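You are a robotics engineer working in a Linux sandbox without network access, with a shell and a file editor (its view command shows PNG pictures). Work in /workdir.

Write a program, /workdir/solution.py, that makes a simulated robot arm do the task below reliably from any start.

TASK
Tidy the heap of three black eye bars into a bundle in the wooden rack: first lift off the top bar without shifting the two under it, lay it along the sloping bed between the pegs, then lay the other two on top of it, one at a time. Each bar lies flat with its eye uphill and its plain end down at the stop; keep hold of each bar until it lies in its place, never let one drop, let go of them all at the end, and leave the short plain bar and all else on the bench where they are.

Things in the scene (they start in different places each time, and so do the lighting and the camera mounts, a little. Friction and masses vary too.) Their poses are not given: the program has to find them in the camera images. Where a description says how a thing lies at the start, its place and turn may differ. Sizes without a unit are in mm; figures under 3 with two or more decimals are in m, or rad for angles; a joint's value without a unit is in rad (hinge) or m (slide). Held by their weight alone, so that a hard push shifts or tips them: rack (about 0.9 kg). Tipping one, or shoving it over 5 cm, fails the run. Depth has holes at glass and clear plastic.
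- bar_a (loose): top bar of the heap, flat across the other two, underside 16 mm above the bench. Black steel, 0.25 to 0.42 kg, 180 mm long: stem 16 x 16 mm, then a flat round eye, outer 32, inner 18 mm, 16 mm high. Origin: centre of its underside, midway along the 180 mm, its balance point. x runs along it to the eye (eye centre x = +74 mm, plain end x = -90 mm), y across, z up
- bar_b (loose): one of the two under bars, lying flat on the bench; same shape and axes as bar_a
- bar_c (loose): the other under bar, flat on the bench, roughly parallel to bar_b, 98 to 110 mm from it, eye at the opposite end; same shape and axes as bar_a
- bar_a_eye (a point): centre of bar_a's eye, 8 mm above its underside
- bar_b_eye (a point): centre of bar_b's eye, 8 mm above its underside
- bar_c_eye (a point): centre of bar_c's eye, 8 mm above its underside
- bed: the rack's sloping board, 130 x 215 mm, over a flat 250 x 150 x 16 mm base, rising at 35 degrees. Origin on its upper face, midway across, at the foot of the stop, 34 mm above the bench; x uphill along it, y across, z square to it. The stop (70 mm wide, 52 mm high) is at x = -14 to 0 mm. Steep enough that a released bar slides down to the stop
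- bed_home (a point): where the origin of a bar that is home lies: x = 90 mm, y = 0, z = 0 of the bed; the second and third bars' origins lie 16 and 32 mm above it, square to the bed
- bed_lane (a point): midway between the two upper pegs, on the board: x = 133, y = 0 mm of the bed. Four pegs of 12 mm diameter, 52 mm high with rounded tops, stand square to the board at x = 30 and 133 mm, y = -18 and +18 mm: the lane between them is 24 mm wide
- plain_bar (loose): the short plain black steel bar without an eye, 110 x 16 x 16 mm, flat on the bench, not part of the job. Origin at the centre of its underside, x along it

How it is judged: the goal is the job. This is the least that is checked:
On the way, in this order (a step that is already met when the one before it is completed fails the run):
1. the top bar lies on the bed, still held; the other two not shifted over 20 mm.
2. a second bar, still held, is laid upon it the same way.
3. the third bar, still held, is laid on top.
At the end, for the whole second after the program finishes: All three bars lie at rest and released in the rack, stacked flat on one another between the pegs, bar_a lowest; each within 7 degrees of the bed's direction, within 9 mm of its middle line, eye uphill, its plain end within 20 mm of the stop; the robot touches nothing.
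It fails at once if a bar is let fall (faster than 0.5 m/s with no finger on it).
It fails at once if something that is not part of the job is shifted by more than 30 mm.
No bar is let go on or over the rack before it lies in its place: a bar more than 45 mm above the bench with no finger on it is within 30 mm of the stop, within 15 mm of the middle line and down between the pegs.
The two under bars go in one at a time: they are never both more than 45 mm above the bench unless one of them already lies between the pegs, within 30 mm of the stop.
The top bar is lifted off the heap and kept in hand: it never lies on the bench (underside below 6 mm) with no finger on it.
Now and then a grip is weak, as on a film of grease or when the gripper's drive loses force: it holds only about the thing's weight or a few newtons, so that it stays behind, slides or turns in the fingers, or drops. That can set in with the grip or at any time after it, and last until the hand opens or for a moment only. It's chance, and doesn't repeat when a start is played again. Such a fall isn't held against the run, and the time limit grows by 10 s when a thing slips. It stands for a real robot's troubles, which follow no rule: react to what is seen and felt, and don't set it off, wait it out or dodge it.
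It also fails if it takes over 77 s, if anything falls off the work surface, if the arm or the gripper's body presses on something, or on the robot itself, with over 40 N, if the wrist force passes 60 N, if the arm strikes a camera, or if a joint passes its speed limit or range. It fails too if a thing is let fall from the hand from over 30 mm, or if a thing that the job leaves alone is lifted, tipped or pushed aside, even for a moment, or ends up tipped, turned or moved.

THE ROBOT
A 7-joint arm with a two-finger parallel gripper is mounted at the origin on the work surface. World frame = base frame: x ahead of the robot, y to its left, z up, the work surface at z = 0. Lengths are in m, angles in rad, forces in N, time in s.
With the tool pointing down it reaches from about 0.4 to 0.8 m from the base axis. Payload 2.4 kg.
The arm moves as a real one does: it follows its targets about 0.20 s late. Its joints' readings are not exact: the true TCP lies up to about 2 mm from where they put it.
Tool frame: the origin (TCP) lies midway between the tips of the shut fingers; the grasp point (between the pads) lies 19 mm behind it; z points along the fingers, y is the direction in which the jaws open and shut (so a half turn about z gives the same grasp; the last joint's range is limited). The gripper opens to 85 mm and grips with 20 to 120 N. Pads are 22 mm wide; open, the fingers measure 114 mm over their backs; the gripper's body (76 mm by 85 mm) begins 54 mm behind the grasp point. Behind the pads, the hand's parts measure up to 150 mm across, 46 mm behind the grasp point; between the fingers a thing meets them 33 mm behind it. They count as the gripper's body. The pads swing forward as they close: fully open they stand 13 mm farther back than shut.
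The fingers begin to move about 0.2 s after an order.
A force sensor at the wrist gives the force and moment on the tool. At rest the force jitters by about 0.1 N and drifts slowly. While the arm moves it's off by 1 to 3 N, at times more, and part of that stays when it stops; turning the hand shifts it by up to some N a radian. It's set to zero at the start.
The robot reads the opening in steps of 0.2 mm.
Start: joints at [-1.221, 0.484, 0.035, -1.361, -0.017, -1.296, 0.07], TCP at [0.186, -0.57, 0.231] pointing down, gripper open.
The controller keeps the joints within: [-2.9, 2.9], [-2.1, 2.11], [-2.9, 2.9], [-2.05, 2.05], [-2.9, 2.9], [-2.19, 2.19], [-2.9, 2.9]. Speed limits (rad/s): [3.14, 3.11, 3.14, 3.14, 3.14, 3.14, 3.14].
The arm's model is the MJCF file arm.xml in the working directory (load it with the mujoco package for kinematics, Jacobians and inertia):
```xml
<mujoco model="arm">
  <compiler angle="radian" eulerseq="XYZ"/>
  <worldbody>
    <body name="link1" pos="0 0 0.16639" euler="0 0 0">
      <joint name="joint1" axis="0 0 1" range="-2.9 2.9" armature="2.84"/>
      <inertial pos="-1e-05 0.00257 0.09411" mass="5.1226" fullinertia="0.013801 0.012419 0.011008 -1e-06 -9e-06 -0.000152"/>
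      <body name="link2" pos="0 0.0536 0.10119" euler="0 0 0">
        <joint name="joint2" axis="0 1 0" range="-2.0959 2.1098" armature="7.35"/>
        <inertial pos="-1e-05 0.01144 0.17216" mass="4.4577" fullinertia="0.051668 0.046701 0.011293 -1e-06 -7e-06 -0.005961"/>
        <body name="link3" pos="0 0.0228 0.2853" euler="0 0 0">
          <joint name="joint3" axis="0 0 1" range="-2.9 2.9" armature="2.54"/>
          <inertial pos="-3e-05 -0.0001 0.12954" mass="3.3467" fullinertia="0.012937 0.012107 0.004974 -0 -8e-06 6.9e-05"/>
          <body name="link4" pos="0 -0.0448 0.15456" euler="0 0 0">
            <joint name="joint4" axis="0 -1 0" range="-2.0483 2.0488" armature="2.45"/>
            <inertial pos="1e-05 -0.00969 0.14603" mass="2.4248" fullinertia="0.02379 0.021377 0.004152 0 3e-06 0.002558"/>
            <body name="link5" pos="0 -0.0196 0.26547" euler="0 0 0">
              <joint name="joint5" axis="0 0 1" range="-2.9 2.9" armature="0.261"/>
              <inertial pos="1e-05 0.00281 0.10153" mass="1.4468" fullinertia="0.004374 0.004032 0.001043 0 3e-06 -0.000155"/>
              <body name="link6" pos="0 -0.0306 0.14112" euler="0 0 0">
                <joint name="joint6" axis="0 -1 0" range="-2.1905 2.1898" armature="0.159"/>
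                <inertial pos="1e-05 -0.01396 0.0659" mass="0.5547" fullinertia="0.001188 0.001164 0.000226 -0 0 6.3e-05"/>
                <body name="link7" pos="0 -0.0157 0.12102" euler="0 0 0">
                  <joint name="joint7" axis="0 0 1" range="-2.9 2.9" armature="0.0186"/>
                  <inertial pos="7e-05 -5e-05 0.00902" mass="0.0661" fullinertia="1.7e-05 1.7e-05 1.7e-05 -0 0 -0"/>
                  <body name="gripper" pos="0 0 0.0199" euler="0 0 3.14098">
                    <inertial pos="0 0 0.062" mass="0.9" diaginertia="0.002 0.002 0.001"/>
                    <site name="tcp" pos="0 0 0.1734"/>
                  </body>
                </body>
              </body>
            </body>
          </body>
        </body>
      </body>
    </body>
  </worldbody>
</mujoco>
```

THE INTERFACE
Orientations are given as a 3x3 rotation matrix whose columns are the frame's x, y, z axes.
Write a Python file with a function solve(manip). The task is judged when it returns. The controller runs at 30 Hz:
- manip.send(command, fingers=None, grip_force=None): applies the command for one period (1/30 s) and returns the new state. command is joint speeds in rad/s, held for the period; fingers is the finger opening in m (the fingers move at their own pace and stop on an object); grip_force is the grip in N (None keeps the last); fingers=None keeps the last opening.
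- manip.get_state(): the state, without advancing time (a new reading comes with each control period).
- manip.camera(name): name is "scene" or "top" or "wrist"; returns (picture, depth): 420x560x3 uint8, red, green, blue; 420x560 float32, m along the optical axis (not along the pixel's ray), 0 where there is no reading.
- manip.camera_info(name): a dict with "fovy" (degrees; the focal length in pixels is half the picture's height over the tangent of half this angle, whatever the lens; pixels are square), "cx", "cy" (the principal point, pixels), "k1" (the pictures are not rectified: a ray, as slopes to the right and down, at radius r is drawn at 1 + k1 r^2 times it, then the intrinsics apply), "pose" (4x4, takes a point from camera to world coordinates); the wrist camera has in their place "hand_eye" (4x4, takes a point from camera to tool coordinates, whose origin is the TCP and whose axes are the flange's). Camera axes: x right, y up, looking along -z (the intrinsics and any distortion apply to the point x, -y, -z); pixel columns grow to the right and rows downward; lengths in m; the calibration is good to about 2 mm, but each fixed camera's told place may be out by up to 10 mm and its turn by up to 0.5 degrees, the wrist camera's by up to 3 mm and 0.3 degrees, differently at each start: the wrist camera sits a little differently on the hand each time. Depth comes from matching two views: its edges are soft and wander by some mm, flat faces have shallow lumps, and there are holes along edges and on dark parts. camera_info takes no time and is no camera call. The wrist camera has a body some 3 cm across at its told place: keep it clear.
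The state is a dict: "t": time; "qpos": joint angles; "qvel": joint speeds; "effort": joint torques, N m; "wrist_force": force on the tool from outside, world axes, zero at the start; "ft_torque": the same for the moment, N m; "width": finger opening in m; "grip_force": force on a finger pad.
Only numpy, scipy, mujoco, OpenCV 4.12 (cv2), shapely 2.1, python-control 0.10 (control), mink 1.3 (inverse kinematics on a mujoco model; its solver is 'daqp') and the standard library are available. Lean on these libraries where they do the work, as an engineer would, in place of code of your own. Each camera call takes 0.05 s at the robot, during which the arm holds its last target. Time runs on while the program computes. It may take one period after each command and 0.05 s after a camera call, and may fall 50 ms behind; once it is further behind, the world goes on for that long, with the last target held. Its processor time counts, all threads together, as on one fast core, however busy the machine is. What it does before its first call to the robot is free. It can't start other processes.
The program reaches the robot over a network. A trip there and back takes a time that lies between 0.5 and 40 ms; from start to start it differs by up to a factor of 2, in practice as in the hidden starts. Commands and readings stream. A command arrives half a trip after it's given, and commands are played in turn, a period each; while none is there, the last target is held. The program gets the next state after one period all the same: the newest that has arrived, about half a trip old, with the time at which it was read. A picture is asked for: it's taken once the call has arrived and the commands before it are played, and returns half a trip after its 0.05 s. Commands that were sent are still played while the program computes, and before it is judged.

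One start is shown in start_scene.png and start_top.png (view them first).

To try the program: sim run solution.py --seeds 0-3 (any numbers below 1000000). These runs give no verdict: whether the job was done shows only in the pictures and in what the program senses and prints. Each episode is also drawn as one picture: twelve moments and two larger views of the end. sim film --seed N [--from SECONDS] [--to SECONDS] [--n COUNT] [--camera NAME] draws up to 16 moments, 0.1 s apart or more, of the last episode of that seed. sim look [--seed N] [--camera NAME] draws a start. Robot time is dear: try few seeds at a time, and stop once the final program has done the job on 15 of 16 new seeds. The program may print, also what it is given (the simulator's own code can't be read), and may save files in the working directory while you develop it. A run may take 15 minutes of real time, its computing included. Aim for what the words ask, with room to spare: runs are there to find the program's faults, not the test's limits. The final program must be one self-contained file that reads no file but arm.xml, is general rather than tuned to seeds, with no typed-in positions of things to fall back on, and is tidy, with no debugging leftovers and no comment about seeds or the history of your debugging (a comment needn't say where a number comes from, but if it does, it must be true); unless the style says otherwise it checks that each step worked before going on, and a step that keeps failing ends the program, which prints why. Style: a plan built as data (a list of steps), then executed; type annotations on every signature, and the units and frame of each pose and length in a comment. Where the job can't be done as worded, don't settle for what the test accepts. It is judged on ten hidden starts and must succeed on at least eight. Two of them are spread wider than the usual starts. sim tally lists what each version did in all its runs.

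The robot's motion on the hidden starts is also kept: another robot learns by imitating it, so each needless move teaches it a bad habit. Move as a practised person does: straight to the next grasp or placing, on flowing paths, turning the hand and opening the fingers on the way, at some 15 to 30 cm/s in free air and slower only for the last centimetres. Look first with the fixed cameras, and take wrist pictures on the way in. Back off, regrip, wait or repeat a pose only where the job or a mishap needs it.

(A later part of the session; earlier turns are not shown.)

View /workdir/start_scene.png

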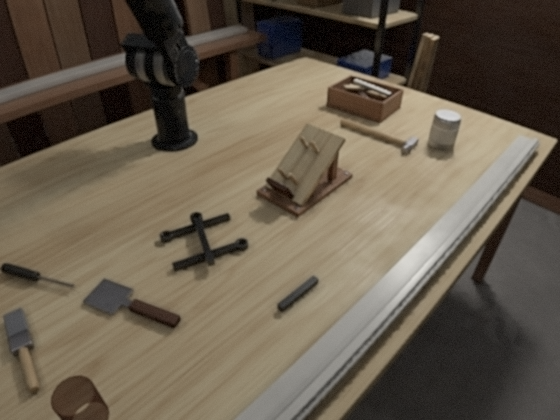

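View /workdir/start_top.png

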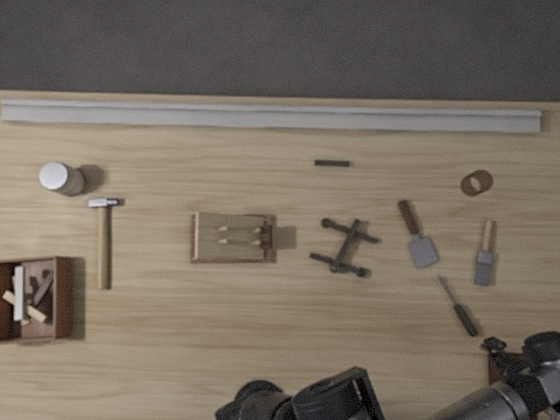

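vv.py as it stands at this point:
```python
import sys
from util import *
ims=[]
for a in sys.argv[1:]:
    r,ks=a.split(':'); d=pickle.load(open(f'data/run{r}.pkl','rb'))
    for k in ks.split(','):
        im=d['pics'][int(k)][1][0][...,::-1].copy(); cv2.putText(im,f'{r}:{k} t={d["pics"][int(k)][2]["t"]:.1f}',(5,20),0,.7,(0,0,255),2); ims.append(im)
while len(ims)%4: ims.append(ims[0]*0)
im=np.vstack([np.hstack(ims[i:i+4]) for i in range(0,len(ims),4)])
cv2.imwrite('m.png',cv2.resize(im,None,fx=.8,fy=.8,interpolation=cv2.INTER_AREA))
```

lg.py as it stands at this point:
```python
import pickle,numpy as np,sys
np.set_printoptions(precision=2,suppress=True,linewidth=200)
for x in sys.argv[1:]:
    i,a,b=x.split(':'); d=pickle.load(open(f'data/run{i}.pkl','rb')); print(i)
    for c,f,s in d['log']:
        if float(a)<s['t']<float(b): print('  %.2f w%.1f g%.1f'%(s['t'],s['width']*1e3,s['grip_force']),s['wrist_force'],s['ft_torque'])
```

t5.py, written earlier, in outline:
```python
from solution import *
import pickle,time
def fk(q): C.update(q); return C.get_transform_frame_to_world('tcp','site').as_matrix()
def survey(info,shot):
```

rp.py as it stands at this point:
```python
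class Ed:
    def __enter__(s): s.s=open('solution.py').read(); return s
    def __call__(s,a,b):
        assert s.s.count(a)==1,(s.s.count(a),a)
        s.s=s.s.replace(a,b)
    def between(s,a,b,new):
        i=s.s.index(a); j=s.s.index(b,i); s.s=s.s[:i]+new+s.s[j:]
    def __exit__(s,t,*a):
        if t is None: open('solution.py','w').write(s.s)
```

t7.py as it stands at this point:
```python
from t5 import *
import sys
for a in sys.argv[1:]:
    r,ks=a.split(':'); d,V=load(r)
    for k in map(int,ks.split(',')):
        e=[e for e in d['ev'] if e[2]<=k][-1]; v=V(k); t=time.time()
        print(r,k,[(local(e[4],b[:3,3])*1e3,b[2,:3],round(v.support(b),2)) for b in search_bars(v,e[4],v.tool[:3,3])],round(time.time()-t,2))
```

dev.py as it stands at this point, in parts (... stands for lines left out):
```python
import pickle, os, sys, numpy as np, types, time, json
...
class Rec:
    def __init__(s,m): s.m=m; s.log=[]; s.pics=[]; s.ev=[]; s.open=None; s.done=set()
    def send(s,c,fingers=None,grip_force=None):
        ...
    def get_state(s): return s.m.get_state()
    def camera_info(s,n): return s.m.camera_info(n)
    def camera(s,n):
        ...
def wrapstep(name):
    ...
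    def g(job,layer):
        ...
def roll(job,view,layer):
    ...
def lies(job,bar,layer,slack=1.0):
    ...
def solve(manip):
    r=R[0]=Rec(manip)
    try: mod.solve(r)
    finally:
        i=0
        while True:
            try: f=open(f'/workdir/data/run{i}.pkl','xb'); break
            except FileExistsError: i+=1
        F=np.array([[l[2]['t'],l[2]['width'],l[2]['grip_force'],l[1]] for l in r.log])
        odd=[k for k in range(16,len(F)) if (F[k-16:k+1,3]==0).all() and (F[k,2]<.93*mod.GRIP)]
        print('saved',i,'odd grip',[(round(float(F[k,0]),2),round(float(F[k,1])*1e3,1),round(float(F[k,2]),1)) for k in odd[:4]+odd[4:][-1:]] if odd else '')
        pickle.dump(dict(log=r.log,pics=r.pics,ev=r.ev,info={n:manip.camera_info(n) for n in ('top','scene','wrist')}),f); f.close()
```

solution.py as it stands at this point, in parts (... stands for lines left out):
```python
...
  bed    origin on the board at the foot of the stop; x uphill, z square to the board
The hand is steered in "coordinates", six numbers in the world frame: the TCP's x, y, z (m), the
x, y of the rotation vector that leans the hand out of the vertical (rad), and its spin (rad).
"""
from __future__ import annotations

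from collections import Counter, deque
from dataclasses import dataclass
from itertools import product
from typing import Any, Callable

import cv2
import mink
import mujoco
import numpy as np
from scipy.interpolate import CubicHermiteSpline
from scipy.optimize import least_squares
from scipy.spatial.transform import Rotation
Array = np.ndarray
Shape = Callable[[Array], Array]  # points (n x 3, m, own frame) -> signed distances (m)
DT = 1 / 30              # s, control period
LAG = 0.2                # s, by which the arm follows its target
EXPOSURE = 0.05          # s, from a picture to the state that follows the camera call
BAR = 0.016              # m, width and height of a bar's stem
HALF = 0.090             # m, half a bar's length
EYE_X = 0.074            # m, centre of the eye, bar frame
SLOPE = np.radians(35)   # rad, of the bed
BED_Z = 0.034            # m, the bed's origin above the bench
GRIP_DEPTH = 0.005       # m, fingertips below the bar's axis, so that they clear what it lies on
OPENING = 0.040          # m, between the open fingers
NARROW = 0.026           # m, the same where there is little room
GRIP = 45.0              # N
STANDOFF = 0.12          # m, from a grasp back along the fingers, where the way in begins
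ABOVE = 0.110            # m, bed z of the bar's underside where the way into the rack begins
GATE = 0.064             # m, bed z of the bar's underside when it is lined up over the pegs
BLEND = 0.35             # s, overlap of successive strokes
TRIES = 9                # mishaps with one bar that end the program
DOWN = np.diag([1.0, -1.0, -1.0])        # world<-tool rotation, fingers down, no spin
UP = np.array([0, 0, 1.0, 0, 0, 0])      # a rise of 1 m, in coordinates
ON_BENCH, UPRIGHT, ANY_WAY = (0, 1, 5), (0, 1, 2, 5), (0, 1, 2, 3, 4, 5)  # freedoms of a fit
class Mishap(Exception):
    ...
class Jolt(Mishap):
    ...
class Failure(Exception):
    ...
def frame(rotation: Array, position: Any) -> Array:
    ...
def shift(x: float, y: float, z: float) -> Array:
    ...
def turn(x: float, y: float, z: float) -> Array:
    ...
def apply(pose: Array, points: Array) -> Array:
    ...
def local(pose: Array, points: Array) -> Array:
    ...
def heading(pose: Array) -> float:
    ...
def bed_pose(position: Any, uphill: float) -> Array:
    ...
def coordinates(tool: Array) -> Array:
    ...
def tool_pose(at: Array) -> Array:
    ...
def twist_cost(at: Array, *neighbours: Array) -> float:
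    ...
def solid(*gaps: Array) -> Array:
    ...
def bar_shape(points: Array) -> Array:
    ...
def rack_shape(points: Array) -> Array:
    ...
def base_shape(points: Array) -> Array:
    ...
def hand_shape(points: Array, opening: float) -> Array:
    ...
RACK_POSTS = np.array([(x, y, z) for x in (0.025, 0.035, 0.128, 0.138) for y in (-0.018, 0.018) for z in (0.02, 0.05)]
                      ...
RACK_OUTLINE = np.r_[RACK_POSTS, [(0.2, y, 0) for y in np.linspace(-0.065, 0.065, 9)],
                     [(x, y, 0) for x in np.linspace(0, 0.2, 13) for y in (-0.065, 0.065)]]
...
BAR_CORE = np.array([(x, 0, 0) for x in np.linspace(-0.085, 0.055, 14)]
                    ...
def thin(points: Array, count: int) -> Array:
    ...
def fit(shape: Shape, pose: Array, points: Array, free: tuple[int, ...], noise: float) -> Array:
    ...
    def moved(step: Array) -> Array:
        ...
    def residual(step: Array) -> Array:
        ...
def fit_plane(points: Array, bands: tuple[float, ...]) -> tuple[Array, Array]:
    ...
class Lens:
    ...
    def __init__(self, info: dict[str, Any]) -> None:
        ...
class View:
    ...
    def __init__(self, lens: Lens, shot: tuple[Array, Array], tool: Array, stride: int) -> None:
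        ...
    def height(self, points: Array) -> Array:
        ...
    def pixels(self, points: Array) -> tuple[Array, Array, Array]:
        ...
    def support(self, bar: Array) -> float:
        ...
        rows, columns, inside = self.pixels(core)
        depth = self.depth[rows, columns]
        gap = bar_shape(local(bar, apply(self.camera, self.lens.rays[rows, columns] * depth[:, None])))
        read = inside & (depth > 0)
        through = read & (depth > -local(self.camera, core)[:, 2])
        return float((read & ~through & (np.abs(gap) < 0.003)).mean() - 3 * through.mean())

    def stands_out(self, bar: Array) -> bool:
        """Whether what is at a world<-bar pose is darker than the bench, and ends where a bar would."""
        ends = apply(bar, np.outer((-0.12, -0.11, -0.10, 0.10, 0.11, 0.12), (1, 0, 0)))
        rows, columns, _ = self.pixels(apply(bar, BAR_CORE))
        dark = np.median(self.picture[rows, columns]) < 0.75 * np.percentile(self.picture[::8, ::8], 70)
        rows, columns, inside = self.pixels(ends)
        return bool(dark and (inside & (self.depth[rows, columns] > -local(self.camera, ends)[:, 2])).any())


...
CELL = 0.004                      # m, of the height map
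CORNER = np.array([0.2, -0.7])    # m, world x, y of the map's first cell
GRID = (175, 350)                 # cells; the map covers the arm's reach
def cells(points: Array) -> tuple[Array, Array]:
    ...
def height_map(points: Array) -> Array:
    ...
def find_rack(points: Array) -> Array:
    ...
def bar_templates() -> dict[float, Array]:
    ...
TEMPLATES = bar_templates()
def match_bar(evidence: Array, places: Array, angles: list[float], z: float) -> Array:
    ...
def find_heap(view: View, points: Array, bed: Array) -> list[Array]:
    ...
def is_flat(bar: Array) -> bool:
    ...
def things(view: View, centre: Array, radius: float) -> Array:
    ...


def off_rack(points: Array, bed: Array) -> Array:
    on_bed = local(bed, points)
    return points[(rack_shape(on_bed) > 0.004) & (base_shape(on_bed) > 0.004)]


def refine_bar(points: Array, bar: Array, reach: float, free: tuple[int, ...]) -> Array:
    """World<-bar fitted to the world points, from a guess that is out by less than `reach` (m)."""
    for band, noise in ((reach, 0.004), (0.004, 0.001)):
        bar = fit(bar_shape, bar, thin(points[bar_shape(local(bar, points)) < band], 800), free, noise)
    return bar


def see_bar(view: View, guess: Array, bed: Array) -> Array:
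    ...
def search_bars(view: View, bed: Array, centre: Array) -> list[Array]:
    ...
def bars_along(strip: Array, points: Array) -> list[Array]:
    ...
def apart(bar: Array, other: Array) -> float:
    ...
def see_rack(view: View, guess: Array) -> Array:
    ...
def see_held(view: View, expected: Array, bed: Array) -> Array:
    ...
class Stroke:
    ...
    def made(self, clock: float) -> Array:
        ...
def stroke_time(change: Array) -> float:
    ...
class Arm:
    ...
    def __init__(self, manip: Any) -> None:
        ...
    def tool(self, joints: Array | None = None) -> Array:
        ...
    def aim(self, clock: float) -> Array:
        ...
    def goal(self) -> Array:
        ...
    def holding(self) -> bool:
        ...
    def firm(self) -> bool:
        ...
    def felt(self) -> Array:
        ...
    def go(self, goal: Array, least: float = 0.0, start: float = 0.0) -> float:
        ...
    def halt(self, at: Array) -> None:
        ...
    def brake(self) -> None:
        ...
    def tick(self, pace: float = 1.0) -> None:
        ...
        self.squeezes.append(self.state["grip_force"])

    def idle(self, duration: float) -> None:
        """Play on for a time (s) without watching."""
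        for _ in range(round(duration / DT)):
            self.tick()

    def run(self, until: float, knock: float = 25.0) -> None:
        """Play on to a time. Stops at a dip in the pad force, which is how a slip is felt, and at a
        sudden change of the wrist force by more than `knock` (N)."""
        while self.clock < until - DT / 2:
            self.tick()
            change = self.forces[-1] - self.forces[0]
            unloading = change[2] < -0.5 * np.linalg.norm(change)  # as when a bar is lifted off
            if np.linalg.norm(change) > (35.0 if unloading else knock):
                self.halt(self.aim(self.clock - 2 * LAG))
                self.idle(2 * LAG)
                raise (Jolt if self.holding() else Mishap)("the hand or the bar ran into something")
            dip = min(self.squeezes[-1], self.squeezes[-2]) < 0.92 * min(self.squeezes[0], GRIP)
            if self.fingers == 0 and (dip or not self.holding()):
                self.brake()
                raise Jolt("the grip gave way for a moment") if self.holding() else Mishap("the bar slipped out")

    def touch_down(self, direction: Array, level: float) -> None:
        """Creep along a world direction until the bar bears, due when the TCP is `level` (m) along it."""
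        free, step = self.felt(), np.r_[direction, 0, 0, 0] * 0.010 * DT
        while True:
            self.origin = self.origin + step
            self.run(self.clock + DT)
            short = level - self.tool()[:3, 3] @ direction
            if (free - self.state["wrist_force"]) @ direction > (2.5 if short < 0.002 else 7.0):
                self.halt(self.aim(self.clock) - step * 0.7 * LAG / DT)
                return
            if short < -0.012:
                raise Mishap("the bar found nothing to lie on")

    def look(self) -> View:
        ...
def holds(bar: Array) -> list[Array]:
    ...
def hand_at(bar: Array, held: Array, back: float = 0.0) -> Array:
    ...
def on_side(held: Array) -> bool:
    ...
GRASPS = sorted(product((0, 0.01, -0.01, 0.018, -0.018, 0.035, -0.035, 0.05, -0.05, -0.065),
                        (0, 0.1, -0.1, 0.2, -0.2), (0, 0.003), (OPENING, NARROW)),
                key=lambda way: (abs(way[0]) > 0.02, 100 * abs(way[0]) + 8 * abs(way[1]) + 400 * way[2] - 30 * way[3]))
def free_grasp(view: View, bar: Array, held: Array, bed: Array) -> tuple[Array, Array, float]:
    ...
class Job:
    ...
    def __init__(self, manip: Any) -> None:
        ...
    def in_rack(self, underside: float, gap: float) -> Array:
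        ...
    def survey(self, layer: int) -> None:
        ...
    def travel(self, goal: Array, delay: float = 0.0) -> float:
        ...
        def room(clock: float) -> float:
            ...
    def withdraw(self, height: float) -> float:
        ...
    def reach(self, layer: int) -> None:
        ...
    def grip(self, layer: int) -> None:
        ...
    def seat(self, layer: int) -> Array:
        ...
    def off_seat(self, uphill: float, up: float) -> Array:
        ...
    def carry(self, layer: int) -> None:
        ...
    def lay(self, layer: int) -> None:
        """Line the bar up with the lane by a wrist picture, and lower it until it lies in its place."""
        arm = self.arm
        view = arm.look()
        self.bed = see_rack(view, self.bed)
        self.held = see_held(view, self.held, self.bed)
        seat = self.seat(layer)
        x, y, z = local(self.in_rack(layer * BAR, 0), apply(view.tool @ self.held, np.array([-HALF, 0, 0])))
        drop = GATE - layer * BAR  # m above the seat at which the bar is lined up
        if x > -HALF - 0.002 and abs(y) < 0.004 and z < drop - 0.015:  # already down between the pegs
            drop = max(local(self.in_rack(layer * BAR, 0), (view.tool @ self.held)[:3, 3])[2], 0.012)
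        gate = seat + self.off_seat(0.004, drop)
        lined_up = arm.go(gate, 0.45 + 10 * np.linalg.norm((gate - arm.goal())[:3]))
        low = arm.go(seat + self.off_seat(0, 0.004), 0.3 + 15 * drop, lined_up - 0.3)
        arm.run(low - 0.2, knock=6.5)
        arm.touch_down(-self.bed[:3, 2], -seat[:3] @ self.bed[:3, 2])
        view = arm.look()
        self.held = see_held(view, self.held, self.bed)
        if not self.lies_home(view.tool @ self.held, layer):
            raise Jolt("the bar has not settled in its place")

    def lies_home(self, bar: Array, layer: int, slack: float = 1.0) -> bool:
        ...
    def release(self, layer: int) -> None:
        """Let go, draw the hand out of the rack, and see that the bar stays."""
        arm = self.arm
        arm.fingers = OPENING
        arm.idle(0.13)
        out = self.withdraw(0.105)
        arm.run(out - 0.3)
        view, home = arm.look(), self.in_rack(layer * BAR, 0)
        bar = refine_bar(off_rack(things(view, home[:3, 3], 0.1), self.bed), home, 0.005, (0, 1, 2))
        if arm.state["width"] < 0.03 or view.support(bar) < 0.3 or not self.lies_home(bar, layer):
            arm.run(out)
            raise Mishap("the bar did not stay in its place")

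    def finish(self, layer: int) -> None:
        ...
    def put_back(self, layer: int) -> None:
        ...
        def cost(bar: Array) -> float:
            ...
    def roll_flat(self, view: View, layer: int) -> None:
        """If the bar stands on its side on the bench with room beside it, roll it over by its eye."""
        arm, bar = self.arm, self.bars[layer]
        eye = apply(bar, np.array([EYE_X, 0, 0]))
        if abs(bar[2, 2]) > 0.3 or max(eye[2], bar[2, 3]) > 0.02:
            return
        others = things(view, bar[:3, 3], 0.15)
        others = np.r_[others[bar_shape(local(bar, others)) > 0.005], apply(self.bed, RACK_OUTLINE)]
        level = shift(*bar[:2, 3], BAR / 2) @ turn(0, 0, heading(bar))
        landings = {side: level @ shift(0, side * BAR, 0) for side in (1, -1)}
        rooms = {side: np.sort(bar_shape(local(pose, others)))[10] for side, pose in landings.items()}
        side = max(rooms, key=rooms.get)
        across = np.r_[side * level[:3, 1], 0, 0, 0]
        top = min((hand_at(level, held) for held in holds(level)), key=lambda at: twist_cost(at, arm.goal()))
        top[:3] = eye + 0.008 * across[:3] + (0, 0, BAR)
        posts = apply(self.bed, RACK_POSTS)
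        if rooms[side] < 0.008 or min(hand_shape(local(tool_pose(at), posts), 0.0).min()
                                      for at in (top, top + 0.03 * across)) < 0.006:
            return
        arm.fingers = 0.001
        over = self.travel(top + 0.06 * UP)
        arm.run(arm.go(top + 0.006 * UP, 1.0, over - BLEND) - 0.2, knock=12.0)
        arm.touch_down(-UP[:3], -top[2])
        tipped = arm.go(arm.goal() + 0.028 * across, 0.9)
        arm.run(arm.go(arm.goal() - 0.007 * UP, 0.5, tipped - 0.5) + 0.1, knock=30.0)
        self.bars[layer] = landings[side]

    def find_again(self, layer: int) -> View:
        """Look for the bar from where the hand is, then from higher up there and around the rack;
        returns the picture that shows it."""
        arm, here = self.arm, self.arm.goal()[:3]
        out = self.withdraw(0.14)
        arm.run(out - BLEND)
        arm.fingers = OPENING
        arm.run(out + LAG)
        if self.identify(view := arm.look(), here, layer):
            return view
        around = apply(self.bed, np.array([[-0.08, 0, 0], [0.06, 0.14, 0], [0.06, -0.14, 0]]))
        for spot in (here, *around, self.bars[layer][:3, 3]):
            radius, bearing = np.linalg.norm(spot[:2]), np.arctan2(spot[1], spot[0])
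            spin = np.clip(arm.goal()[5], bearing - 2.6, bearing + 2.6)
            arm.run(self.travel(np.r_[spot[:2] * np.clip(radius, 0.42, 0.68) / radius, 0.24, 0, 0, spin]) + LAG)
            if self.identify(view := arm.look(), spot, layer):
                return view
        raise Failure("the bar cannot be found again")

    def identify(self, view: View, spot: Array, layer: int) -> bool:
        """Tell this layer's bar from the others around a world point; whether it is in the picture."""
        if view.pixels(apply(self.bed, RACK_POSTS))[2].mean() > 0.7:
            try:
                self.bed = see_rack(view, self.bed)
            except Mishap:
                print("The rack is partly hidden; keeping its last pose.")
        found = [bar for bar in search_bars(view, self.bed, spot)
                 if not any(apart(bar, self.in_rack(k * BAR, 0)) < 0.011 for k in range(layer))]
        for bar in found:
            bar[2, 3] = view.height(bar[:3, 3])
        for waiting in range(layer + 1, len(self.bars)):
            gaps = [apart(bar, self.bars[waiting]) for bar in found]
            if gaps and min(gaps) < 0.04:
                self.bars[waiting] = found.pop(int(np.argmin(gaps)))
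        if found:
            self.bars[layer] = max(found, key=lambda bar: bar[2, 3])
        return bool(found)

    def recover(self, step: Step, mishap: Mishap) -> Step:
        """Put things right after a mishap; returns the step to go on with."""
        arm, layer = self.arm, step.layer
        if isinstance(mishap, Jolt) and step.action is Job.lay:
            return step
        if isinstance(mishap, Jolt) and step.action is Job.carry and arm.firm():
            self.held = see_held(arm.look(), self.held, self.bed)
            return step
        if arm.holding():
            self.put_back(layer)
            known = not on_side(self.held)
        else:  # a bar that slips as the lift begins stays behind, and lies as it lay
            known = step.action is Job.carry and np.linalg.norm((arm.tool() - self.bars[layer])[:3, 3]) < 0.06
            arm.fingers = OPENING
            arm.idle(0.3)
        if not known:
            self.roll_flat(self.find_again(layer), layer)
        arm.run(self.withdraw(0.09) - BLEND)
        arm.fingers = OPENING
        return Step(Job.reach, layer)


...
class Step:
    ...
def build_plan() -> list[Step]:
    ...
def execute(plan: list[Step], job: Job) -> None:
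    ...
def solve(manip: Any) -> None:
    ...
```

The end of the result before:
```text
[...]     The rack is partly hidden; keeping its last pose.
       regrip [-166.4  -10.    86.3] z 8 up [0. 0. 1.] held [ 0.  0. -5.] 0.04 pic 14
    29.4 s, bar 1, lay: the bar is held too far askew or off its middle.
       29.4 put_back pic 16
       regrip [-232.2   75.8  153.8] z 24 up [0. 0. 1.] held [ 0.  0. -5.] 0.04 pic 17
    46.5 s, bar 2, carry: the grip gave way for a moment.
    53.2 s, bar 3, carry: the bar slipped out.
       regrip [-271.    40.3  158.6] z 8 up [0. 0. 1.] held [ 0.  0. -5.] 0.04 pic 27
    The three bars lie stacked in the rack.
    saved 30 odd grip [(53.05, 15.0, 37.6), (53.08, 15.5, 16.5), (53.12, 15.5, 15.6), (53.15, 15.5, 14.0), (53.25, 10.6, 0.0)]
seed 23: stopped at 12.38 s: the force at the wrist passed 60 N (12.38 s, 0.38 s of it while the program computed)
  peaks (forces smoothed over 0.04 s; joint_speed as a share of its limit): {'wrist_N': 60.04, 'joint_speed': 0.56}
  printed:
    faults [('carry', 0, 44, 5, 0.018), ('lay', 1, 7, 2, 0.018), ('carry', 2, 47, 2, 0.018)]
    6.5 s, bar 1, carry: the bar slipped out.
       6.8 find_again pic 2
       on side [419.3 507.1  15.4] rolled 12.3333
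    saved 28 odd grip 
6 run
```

```bash
cd /workdir; python vv.py 27:1,2,9,10,11,12,15,24 25:1,2 28:2,3,4,5 30:3,4,5,6,13,14 ; python lg.py 28:12.0:12.4 | tail -12
```

View /workdir/m.png

```text
Traceback (most recent call last):
  File "/workdir/vv.py", line 5, in <module>
    r,ks=a.split(':'); d=pickle.load(open(f'data/run{r}.pkl','rb'))
                         ~~~~~~~~~~~^^^^^^^^^^^^^^^^^^^^^^^^^^^^^^^
EOFError: Ran out of input
Traceback (most recent call last):
  File "/workdir/lg.py", line 4, in <module>
    i,a,b=x.split(':'); d=pickle.load(open(f'data/run{i}.pkl','rb')); print(i)
                          ~~~~~~~~~~~^^^^^^^^^^^^^^^^^^^^^^^^^^^^^^^
EOFError: Ran out of input
```

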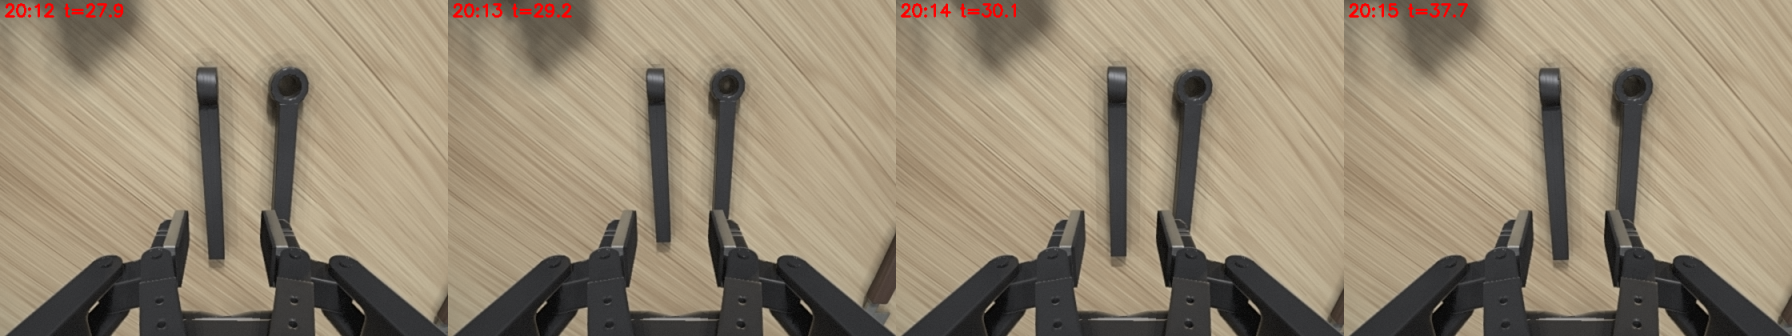

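```bash
cd /workdir; sed -i "s/info={n:manip.camera_info(n) for n in ('top','scene','wrist')})/info=info)/; s/    r=R\[0\]=Rec(manip)/    r=R[0]=Rec(manip); info={n:manip.camera_info(n) for n in ('top','scene','wrist')}/" dev.py; python vv.py 25:1,2 30:3,4,5,6,13,14; sim film --seed 19 --from 2 --to 40 --n 16 --camera wrist; sim film --seed 23 --from 6.3 --to 12.3 --n 12 --camera wrist
```

View /workdir/m.png

View /workdir/pics/part_3_19.png

View /workdir/pics/part_4_23.png

```text
picture: /workdir/pics/part_3_19.png
picture: /workdir/pics/part_4_23.png
```

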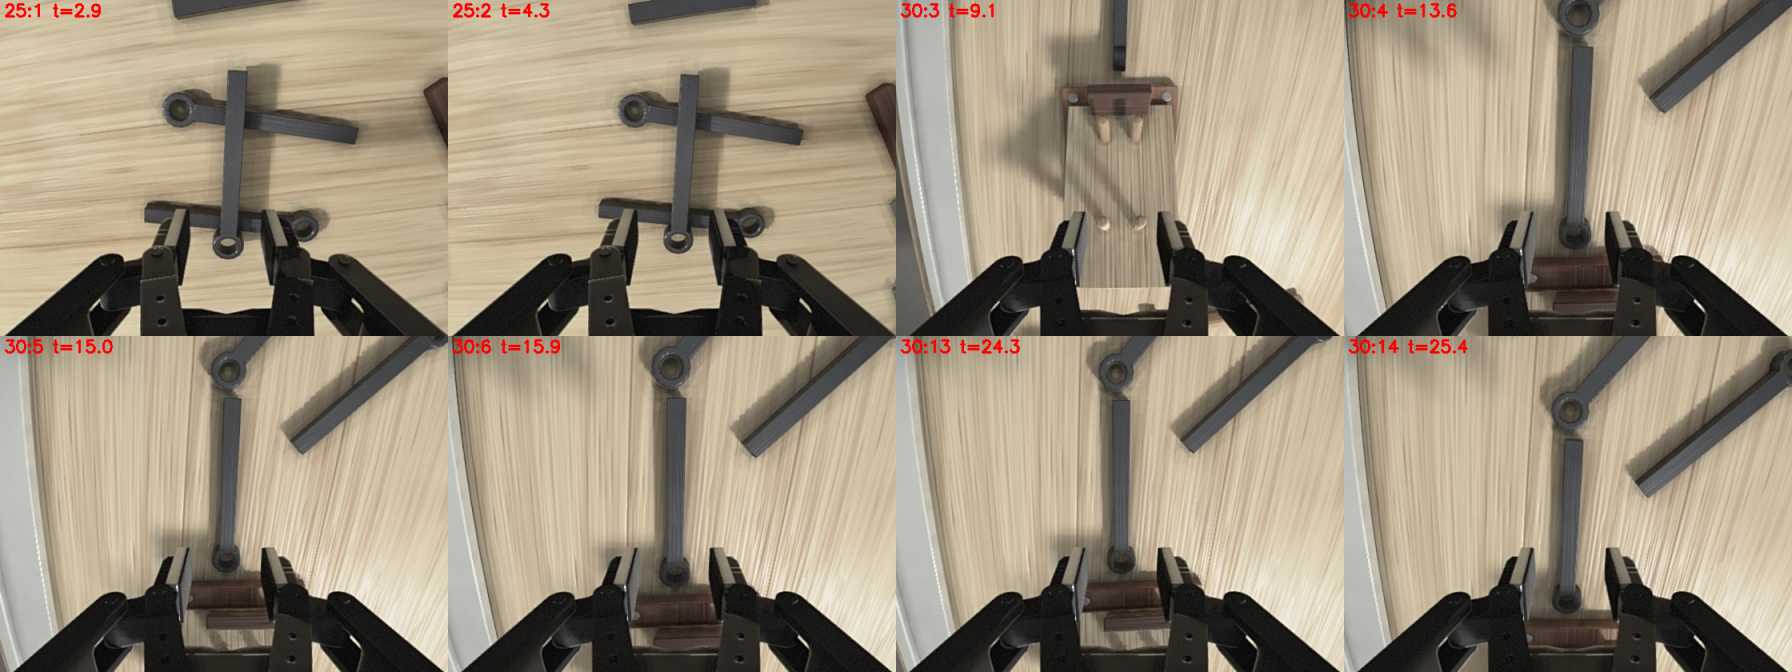

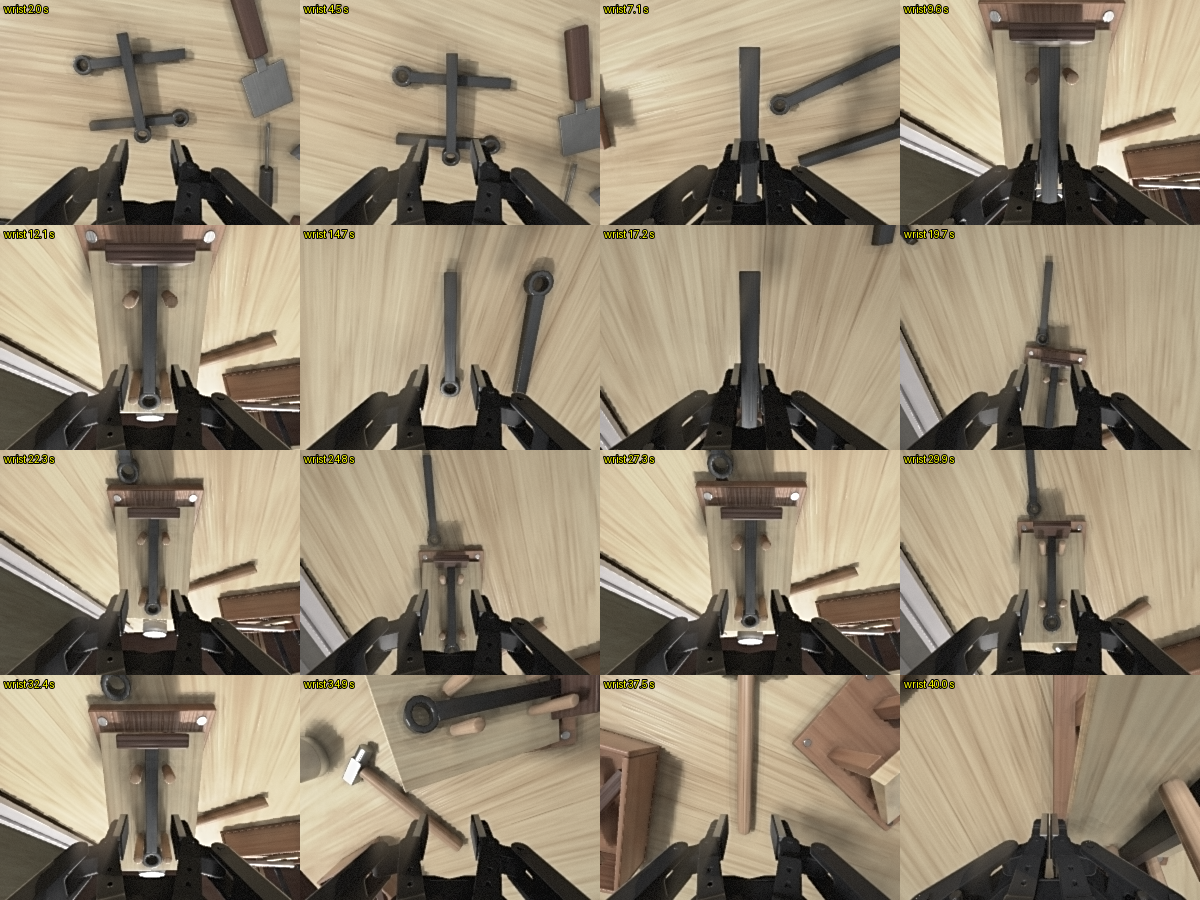

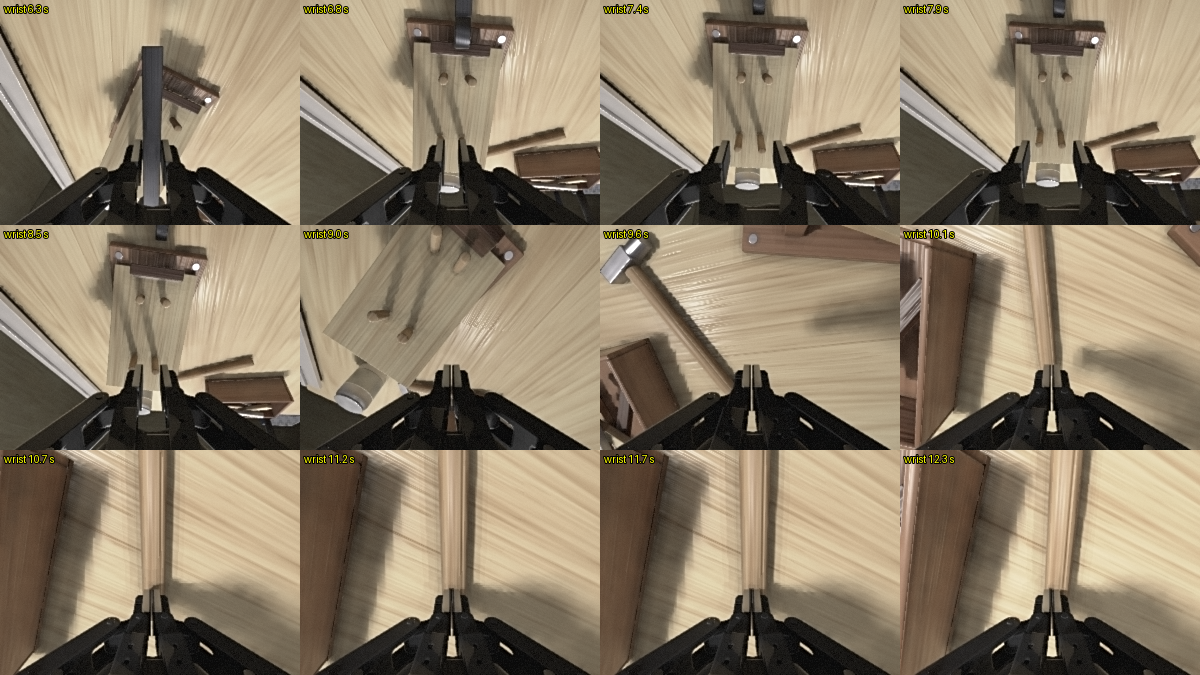

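```bash
cd /workdir; rm data/run27.pkl data/run28.pkl; touch data/run27.pkl data/run28.pkl; python lg.py 23:16.6:18.3 | awk 'NR%3==0'; python - <<'E'
from t5 import *
import os
for i in range(1,31):
    if os.path.getsize(f'data/run{i}.pkl')==0: continue
    d,V=load(i); e=d['ev'][0]; v=V(1); g=e[5][0]; n=d['ev'][1]
    b=n[5][0].copy() if n[0]=='grip' else g
    r,c,_=v.pixels(apply(b,BAR_CORE)); col=np.median(v.picture[r,c],0); bench=np.median(v.picture[20:200:8,::8].reshape(-1,3),0)
    ch=lambda c:(c[0]-c[2])/(c[0]+c[2])
    print(i,col,bench,'%.2f %.2f'%(ch(col),ch(bench)),'guess',local(b,g[:3,3])*1e3,np.degrees(heading(np.linalg.inv(b)@g)).round(1))
d,V=load(25); e=d['ev'][0]; v=V(1); g=e[5][0]; b=[x for x in d['ev'] if x[0]=='grip'][0][5][0]
print(local(b,g[:3,3])*1e3,np.degrees(heading(np.linalg.inv(b)@g)),v.support(b))
p=off_rack(things(v,g[:3,3],.13),e[4]); p=p[abs(v.height(p)-g[2,3]-.005)<.008]
f=refine_bar(p,g,.025,UPRIGHT); print(local(b,f[:3,3])*1e3,v.support(f))
E
```

```text
  16.67 w1.0 g0.0 [ 0.78  0.99 -0.3 ] [-0.    0.   -0.01]
  16.77 w1.0 g0.0 [0.5  0.84 0.24] [-0.02  0.01 -0.01]
  16.87 w1.0 g0.0 [0.45 0.17 0.12] [ 0.    0.01 -0.01]
  16.97 w1.0 g0.0 [0.77 0.56 0.28] [ 0.    0.01 -0.01]
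  17.07 w1.0 g2.1 [0.05 1.24 4.24] [ 0.08  0.06 -0.  ]
  17.17 w1.0 g5.2 [-0.76  1.66 10.51] [ 0.18  0.23 -0.02]
  17.27 w1.0 g6.6 [-0.97  1.75 13.26] [ 0.16  0.23 -0.01]
  17.37 w1.0 g5.8 [ 1.1   0.8  11.58] [-0.04 -0.13 -0.02]
  17.47 w1.0 g5.6 [ 2.19  0.41 11.13] [-0.09 -0.33 -0.  ]
  17.57 w1.0 g5.8 [ 1.31  0.03 11.98] [-0.01 -0.2  -0.01]
  17.67 w1.0 g5.9 [-0.7   1.63 11.99] [ 0.17  0.13 -0.  ]
  17.77 w1.0 g5.8 [-2.85  3.92 11.  ] [ 0.42  0.5  -0.01]
  17.87 w1.0 g0.3 [-0.64  1.12 -0.04] [ 0.11  0.07 -0.01]
  17.97 w1.0 g0.1 [ 0.27  0.85 -0.28] [ 0.02  0.09 -0.01]
  18.07 w1.0 g0.0 [ 0.99  0.32 -0.22] [ 0.    0.01 -0.01]
  18.17 w1.0 g0.0 [ 0.88  0.49 -0.55] [ 0.02  0.01 -0.  ]
  18.27 w1.0 g0.0 [ 0.53  0.36 -0.65] [ 0.01 -0.01 -0.01]
1 [86.  86.  87.5] [222. 203. 172.] -0.01 0.13 guess [-2.16  1.15  0.06] -3.0
2 [90. 91. 90.] [188. 173. 143.] 0.00 0.14 guess [-10.84  -4.37   0.08] -0.5
3 [66.  66.5 69. ] [213. 192. 161.] -0.02 0.14 guess [3.89 3.82 0.18] -4.7
4 [92.5 93.5 95. ] [215. 194. 163.] -0.01 0.14 guess [-8.57 -7.49  0.04] -0.9
5 [62.5 62.  64.5] [183. 161. 136.] -0.02 0.15 guess [-4.95 -0.49  0.1 ] -1.4
6 [70. 70. 72.] [198. 171. 144.] -0.01 0.16 guess [-7.79 -0.49  0.08] -0.4
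7 [98.5 99.  96. ] [215. 197. 162.] 0.01 0.14 guess [-1.66  9.49  0.  ] 1.5
8 [81.5 82.5 85. ] [191. 166. 141.] -0.02 0.15 guess [-3.68 -0.41  0.2 ] -0.1
9 [75.5 76.5 78. ] [188. 169. 143.] -0.02 0.14 guess [ -4.22 -10.79   0.05] 3.2
10 [82.5 80.5 78.5] [211.  192.5 160. ] 0.02 0.14 guess [-11.3    0.27   0.11] 2.5
11 [80.5 79.5 81.5] [188. 170. 142.] -0.01 0.14 guess [ 7.9  -4.92 -0.  ] -0.1
12 [88.5 91.  91.5] [200. 177. 150.] -0.02 0.14 guess [-1.34  2.93 -0.  ] 1.5
13 [86.5 85.5 85.5] [194. 172. 146.] 0.01 0.14 guess [-1.37  1.52  0.1 ] 1.3
14 [92.5 89.5 85.5] [205. 186. 158.] 0.04 0.13 guess [-5.53 11.07  0.  ] 2.7
15 [75.  76.  78.5] [206. 188. 157.] -0.02 0.13 guess [10.1  -4.92 -0.01] 0.9
16 [98.5 96.5 98. ] [202. 176. 151.] 0.00 0.14 guess [ 9.56 -8.5   0.07] 4.0
17 [97.5 95.  97.5] [202. 176. 151.] 0.00 0.14 guess [ 9.39 -8.59  0.09] 3.9
18 [92.  89.  85.5] [205. 186. 158.] 0.04 0.13 guess [-5.67 10.33  0.05] 3.4
19 [88.5 88.  86.5] [193. 172. 146.] 0.01 0.14 guess [0.05 1.6  0.06] 1.4
20 [75.  75.5 78. ] [206. 188. 158.] -0.02 0.13 guess [10.2  -5.32  0.05] 0.7
21 [74.  74.5 77. ] [206. 188. 157.] -0.02 0.13 guess [10.36 -5.39  0.04] 1.1
22 [68.5 69.5 71.5] [209. 189. 161.] -0.02 0.13 guess [-2.57 18.72  0.2 ] 0.4
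23 [92.  89.  85.5] [205. 187. 159.] 0.04 0.13 guess [-5.72 11.04  0.07] 2.6
24 [80.5 78.  77. ] [211. 192. 163.] 0.02 0.13 guess [ -6.69 -11.31   0.08] 3.7
25 [141.  129.5 107.5] [196. 179. 148.] 0.13 0.14 guess [0. 0. 0.] -0.0
26 [86.  84.5 81. ] [212. 193. 161.] 0.03 0.14 guess [-5.62  7.96  0.06] 2.8
29 [85.5 83.5 85. ] [214. 187. 157.] 0.00 0.15 guess [6.01 2.32 0.1 ] 0.5
30 [95.  97.  99.5] [204. 186. 158.] -0.02 0.13 guess [0.22 6.23 0.02] -2.1
[ -8.39 -10.29  -0.09] 3.305703038713571 1.0
[-6.68 -0.43 -0.31] 0.11538461538461531
```

```bash
cd /workdir; python - <<'E'
from rp import Ed
with Ed() as r:
    r("from dataclasses import","from contextlib import suppress\nfrom dataclasses import")
    r.between("    def stands_out","\n\n# ---",'''    def black(self, points: Array) -> Array:
        """Which world points are drawn darker than the bench, and without the red cast of wood."""
        rows, columns, inside = self.pixels(points)
        red, green, blue = cv2.blur(self.picture, (3, 3))[rows, columns].astype(float).T
        return inside & (red - blue < 0.08 * (red + blue)) & (green < 0.8 * np.percentile(self.picture[::8, ::8, 1], 70))

    def shows_bar(self, bar: Array) -> bool:
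        """Whether the thing at a world<-bar pose has a bar's shape and colour, and ends where one would."""
        ends = apply(bar, np.outer((-0.12, -0.11, -0.10, 0.10, 0.11, 0.12), (1, 0, 0)))
        rows, columns, inside = self.pixels(ends)
        clear = inside & (self.depth[rows, columns] > -local(self.camera, ends)[:, 2])
        return bool(self.support(bar) > 0.65 and self.black(apply(bar, BAR_CORE)).mean() > 0.6 and clear.any())
''')
    r.between("def refine_bar","def apart",'''def refine_bar(points: Array, bar: Array, reach: float, slide: float, free: tuple[int, ...]) -> Array:
    """World<-bar fitted to the world points, from a guess that is out by up to `reach` (m) sideways
    and `slide` (m) lengthways, and may have the eye at the wrong end."""
    bar = fit(bar_shape, bar, thin(points[bar_shape(local(bar, points)) < reach], 600), free, 0.003)
    tube = local(bar, points)
    tube = thin(tube[np.hypot(tube[:, 1], tube[:, 2]) < 0.022], 700)
    moves = [shift(x, 0, 0) @ turn(0, 0, end) for end in (0, np.pi) for x in np.arange(-slide, slide + 0.001, 0.002)]
    bar = bar @ min(moves, key=lambda move: np.minimum(np.abs(bar_shape(local(move, tube))), 0.003).sum())
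    return fit(bar_shape, bar, thin(points[bar_shape(local(bar, points)) < 0.004], 800), free, 0.001)


def see_bar(view: View, guess: Array, bed: Array) -> Array:
    """World<-bar of the lying bar that is about at `guess`."""
    points, free = off_rack(things(view, guess[:3, 3], 0.13), bed), ANY_WAY
    if is_flat(guess):
        points = points[np.abs(view.height(points) - guess[2, 3] - 0.005) < 0.008]
        guess, free = shift(*guess[:3, 3]) @ turn(0, 0, heading(guess)), UPRIGHT
    for reach in (0.008, 0.03):
        bar = refine_bar(points, guess, reach, 0.024, free)
        if view.support(bar) > 0.65:
            return bar
    raise Mishap("the bar is not where it was expected")


def search_bars(view: View, points: Array) -> list[Array]:
    """World<-bar of every bar among these world points of a view, however it lies."""
    points = points[np.unique(np.round(points / 0.002), axis=0, return_index=True)[1]]
    left, found, random = thin(points[view.black(points)], 3000), [], np.random.default_rng(0)
    for _ in range(6):
        if len(left) < 60:
            break
        first, second = left[random.integers(len(left), size=(2, 1500))]
        length = np.linalg.norm(second - first, axis=1)
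        pairs = np.flatnonzero((length > 0.07) & (length < 0.18))[:150]
        if not len(pairs):
            break
        spokes = left - (first + second)[pairs, None] / 2
        along = np.einsum("lpi,li->lp", spokes, (second - first)[pairs] / length[pairs, None])
        aside = np.sqrt(np.maximum((spokes ** 2).sum(2) - along ** 2, 0)) + (np.abs(along) > 0.13)
        best = np.argmax((aside < 0.010).sum(1) - ((aside > 0.012) & (aside < 0.022)).sum(1))
        bar = bar_along(view, left[aside[best] < 0.014], points)
        left = left[aside[best] >= 0.014]
        if view.shows_bar(bar) and not any(apart(bar, other) < 0.012 for other in found):
            found.append(bar @ turn(np.pi * (bar[2, 2] < 0), 0, 0))
    return found


def bar_along(view: View, strip: Array, points: Array) -> Array:
    """World<-bar, flat or on its side, that best fits the world points along a strip of them."""
    middle = strip.mean(0)
    axis = np.linalg.svd(strip - middle, full_matrices=False)[2][0]
    line = shift(*middle) @ turn(0, 0, np.arctan2(axis[1], axis[0])) @ turn(0, -np.arcsin(axis[2]), 0)
    points = points[np.linalg.norm(points - middle, axis=1) < 0.16]
    bar = refine_bar(points, line @ shift(0, 0, -0.005), 0.008, 0.05, ANY_WAY)
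    return max(bar, refine_bar(points, bar @ turn(np.pi / 2, 0, 0), 0.004, 0.05, ANY_WAY), key=view.support)


''')
    r("""        bar = refine_bar(off_rack(things(view, home[:3, 3], 0.1), self.bed), home, 0.005, (0, 1, 2))
""","""        points = off_rack(things(view, home[:3, 3], 0.1), self.bed)
        bar = fit(bar_shape, home, thin(points[bar_shape(local(home, points)) < 0.005], 600), (0, 1, 2), 0.001)
""")
    r.between("            try:\n                self.bed = see_rack(view","        for bar in found:",'''            with suppress(Mishap):  # a fallen bar may have moved the rack, or may hide it
                self.bed = see_rack(view, self.bed)
        points = off_rack(things(view, spot, 0.3), self.bed)
        stacked = [self.in_rack(k * BAR, 0) for k in range(layer)]
        for bar in stacked:
            points = points[bar_shape(local(bar, points)) > 0.004]
        found = [bar for bar in search_bars(view, points) if not any(apart(bar, other) < 0.011 for other in stacked)]
''')
    r.between("    def run(self","    def touch_down",'''    def run(self, until: float, knock: float = 20.0) -> None:
        """Play on to a time. Stops at a dip in the pad force, which is how a slip is felt, and when the
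        wrist force jumps by more than `knock` (N) or builds up to a hard push."""
        at_first = self.forces[-1]
        while self.clock < until - DT / 2:
            self.tick()
            jump, push = self.forces[-1] - self.forces[0], self.forces[-1] - at_first
            jump[2], push[2] = max(jump[2], 0), max(push[2], 0)  # less support from below is no knock
            if np.linalg.norm(jump) > knock or np.linalg.norm(push) > 22.0:
                self.halt(self.aim(self.clock - 2 * LAG))
                self.idle(2 * LAG)
                raise (Jolt if self.holding() else Mishap)("the hand or the bar ran into something")
            dip = min(self.squeezes[-1], self.squeezes[-2]) < 0.92 * min(self.squeezes[0], GRIP)
            if self.fingers == 0 and (dip or not self.holding()):
                self.brake()
                raise Jolt("the grip gave way for a moment") if self.holding() else Mishap("the bar slipped out")

''')
    r("""        arm.run(low - 0.2, knock=6.5)
""","""        if between_pegs:  # the bar may bear on the bed at first, and come off it with a jump
            arm.run(lined_up)
        arm.run(low - 0.2, knock=6.5)
""")
    r("""        if x > -HALF - 0.002 and abs(y) < 0.004 and z < drop - 0.015:  # already down between the pegs
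""","""        between_pegs = x > -HALF - 0.002 and abs(y) < 0.004 and z < drop - 0.015
        if between_pegs:
""")
    r("0.3 + 15 * drop, lined_up - 0.3)","0.3 + 15 * drop, lined_up - 0.3 * (not between_pegs))")
    r("arm.go(arm.goal() - 0.007 * UP, 0.5, tipped - 0.5) + 0.1, knock=30.0)","arm.go(arm.goal() - 0.005 * UP, 0.5, tipped - 0.5) + 0.1)")
E
cat > t7.py <<'E'
from t5 import *
import solution as S, os, sys
class J(Job):
    def __init__(s): pass
for i in range(1,int(sys.argv[1])):
    if os.path.getsize(f'data/run{i}.pkl')==0: continue
    d,V=load(i); ev=d['ev']
    for e,n in zip(ev,ev[1:]):
        if e[0]=='reach' and n[2]>e[2]:
            v=V(e[2]); t=time.time()
            try:
                b=see_bar(v,e[5][e[1]],e[4]); t=time.time()-t; ref=n[5][e[1]]; err=local(ref,b[:3,3])*1e3
                if n[0]!='grip' or abs(err[:2]).max()>1.5 or v.support(b)<.85 or t>.06: print(i,e[2],n[0],'see',err,round(v.support(b),2),round(t,3))
            except Mishap: print(i,e[2],n[0],'see FAIL')
        if e[0]=='find_again':
            for k in range(e[2],n[2]):
                v=V(k); j=J(); j.bed=e[4]; j.bars=[b.copy() for b in e[5]]; t=time.time(); ok=j.identify(v,v.tool[:3,3],e[1]); b=j.bars[e[1]]
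                print('    find',i,k,'last' if k==n[2]-1 else '',ok,*((round(apart(b,n[5][e[1]])*1e3,1),b[2,:3]) if ok else ()),round(time.time()-t,2))
E
OMP_NUM_THREADS=1 python t7.py 31
```

```text
    find 4 13 last True 1.0 [ 0.58 -0.01  0.82] 0.19
7 1 grip see [-0.    0.02 -2.46] 1.0 0.063
    find 7 6 last True 0.2 [-0.   -0.01  1.  ] 0.23
8 1 grip see [ 0.   -0.01  1.08] 1.0 0.06
8 5 grip see [-0.   -0.    1.08] 1.0 0.067
    find 8 8 last True 0.2 [-0.    0.01  1.  ] 0.34
    find 8 14 last True 0.3 [ 0.01 -0.01  1.  ] 0.34
    find 12 2 last True 0.4 [0.   0.01 1.  ] 0.34
    find 12 4 last True 0.3 [0.   0.01 1.  ] 0.39
    find 13 3 last True 0.2 [0.57 0.   0.82] 0.17
    find 14 2 last True 0.5 [-0.06 -1.    0.01] 0.42
14 5 find_again see FAIL
    find 14 6 last True 0.6 [0.01 1.   0.  ] 0.4
14 9 find_again see FAIL
    find 14 10 last True 2.7 [ 0.   -1.    0.01] 0.4
    find 15 3 last False 0.19
15 4 find_again see [-16.52  -5.52   4.72] 0.88 0.093
    find 15 5 last False 0.48
15 6 find_again see FAIL
    find 15 7 last False 0.3
15 8 find_again see FAIL
    find 15 9 last False 0.36
15 10 find_again see FAIL
    find 15 11 last False 0.19
15 12 find_again see [26.45 -2.86  0.91] 1.0 0.055
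    find 15 13 last False 0.37
15 14 grip see [-33.41   0.83   1.51] 0.77 0.159
    find 16 3 last True 0.6 [ 0.29 -0.01  0.96] 0.19
16 4 grip see [0.36 0.14 1.22] 1.0 0.063
    find 17 3 last True 1.2 [0.29 0.02 0.96] 0.18
    find 17 10 last False 0.16
    find 17 17 last True 0.3 [0.47 0.01 0.88] 0.17
17 18 grip see [0.6  0.02 2.02] 1.0 0.07
    find 18 2  False 0.25
    find 18 3 last True 0.4 [0. 0. 1.] 0.51
    find 18 11 last True 0.5 [ 0.58 -0.01  0.82] 0.33
    find 19 3 last True 0.5 [ 0.29 -0.02  0.96] 0.15
    find 19 9  False 0.3
    find 19 10 last False 0.3
    find 20 3 last True 0.4 [ 0.57 -0.04  0.82] 0.16
20 4 grip see [-0.04 -0.02  0.15] 0.92 0.062
    find 20 10 last True 0.5 [ 0.05 -1.    0.  ] 0.35
20 12 find_again see FAIL
    find 20 13 last True 0.3 [0.05 1.   0.02] 0.28
20 15 find_again see FAIL
    find 20 16 last True 0.2 [0.05 1.   0.02] 0.27
20 18 find_again see FAIL
    find 20 19 last True 0.4 [0.05 1.   0.01] 0.27
    find 21 2 last False 0.18
21 3 grip see [ 0.19 -0.55 -0.22] 1.0 0.06
    find 21 8 last True 0.2 [-0.    0.02  1.  ] 0.27
    find 21 14 last True 0.2 [0.   0.01 1.  ] 0.15
22 1 grip see [ 0.   -0.    2.11] 1.0 0.083
    find 22 2 last True 0.1 [-0.09  0.01  1.  ] 0.11
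    find 22 8 last True 0.6 [-0.   -0.02  1.  ] 0.13
    find 22 14  True 3.4 [ 0.   -0.01  1.  ] 0.15
    find 22 15  True 1.4 [0.01 0.   1.  ] 0.24
    find 22 16 last True 0.4 [ 0.   -0.01  1.  ] 0.22
23 1 grip see [-0.    0.    0.15] 1.0 0.067
    find 23 2 last True 0.3 [0.15 0.99 0.01] 0.19
    find 23 4 last True 21.3 [ 0.05 -1.    0.05] 0.59
    find 23 10 last True 0.4 [0.   0.02 1.  ] 0.17
    find 23 16  False 0.13
    find 23 17 last True 0.2 [-0.01 -0.02  1.  ] 0.25
    find 24 7 last True 0.4 [-0.  0.  1.] 0.16
    find 24 13 last True 0.4 [ 0.   -0.02  1.  ] 0.15
25 1 find_again see [ 9.07 10.11 -0.25] 1.0 0.055
    find 25 2 last True 0.5 [-0.01 -0.01  1.  ] 0.54
    find 25 4 last False 0.14
    find 25 15 last True 0.5 [ 0. -0.  1.] 0.15
    find 26 2 last True 0.6 [-0.  0.  1.] 0.13
    find 26 14 last True 0.7 [ 0.47 -0.02  0.89] 0.33
    find 29 2  False 0.05
    find 29 3 last True 0.3 [0.52 0.86 0.02] 0.33
29 4 grip see [1.27 2.01 0.21] 1.0 0.041
29 5 grip see [1.18 1.96 0.08] 1.0 0.059
    find 29 6 last True 20.2 [0.04 1.   0.02] 0.56
    find 29 16 last True 1.9 [0.57 0.   0.82] 0.18
29 17 grip see [ 1.65 -0.05  1.97] 0.92 0.064
    find 30 2  False 0.04
    find 30 3 last False 0.39
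30 4 find_again see [-1.5   2.46 -1.3 ] 0.96 0.055
    find 30 5 last True 43.9 [0. 0. 1.] 0.5
30 6 find_again see [-0.35 -0.11 -0.98] 1.0 0.028
    find 30 7 last True 0.6 [-0.  0.  1.] 0.55
30 8 find_again see [-0.08 -0.04 -0.88] 1.0 0.039
    find 30 9 last True 44.0 [0.   0.01 1.  ] 0.59
30 10 find_again see [ 0.05  0.07 -0.97] 0.88 0.043
    find 30 11 last True 0.3 [-0.    0.01  1.  ] 0.47
30 12 find_again see [-0.18  0.12 -1.05] 1.0 0.028
    find 30 13 last True 45.5 [-0.   -0.01  1.  ] 0.5
30 14 grip see [-0.55  0.39 -1.18] 0.85 0.044
```

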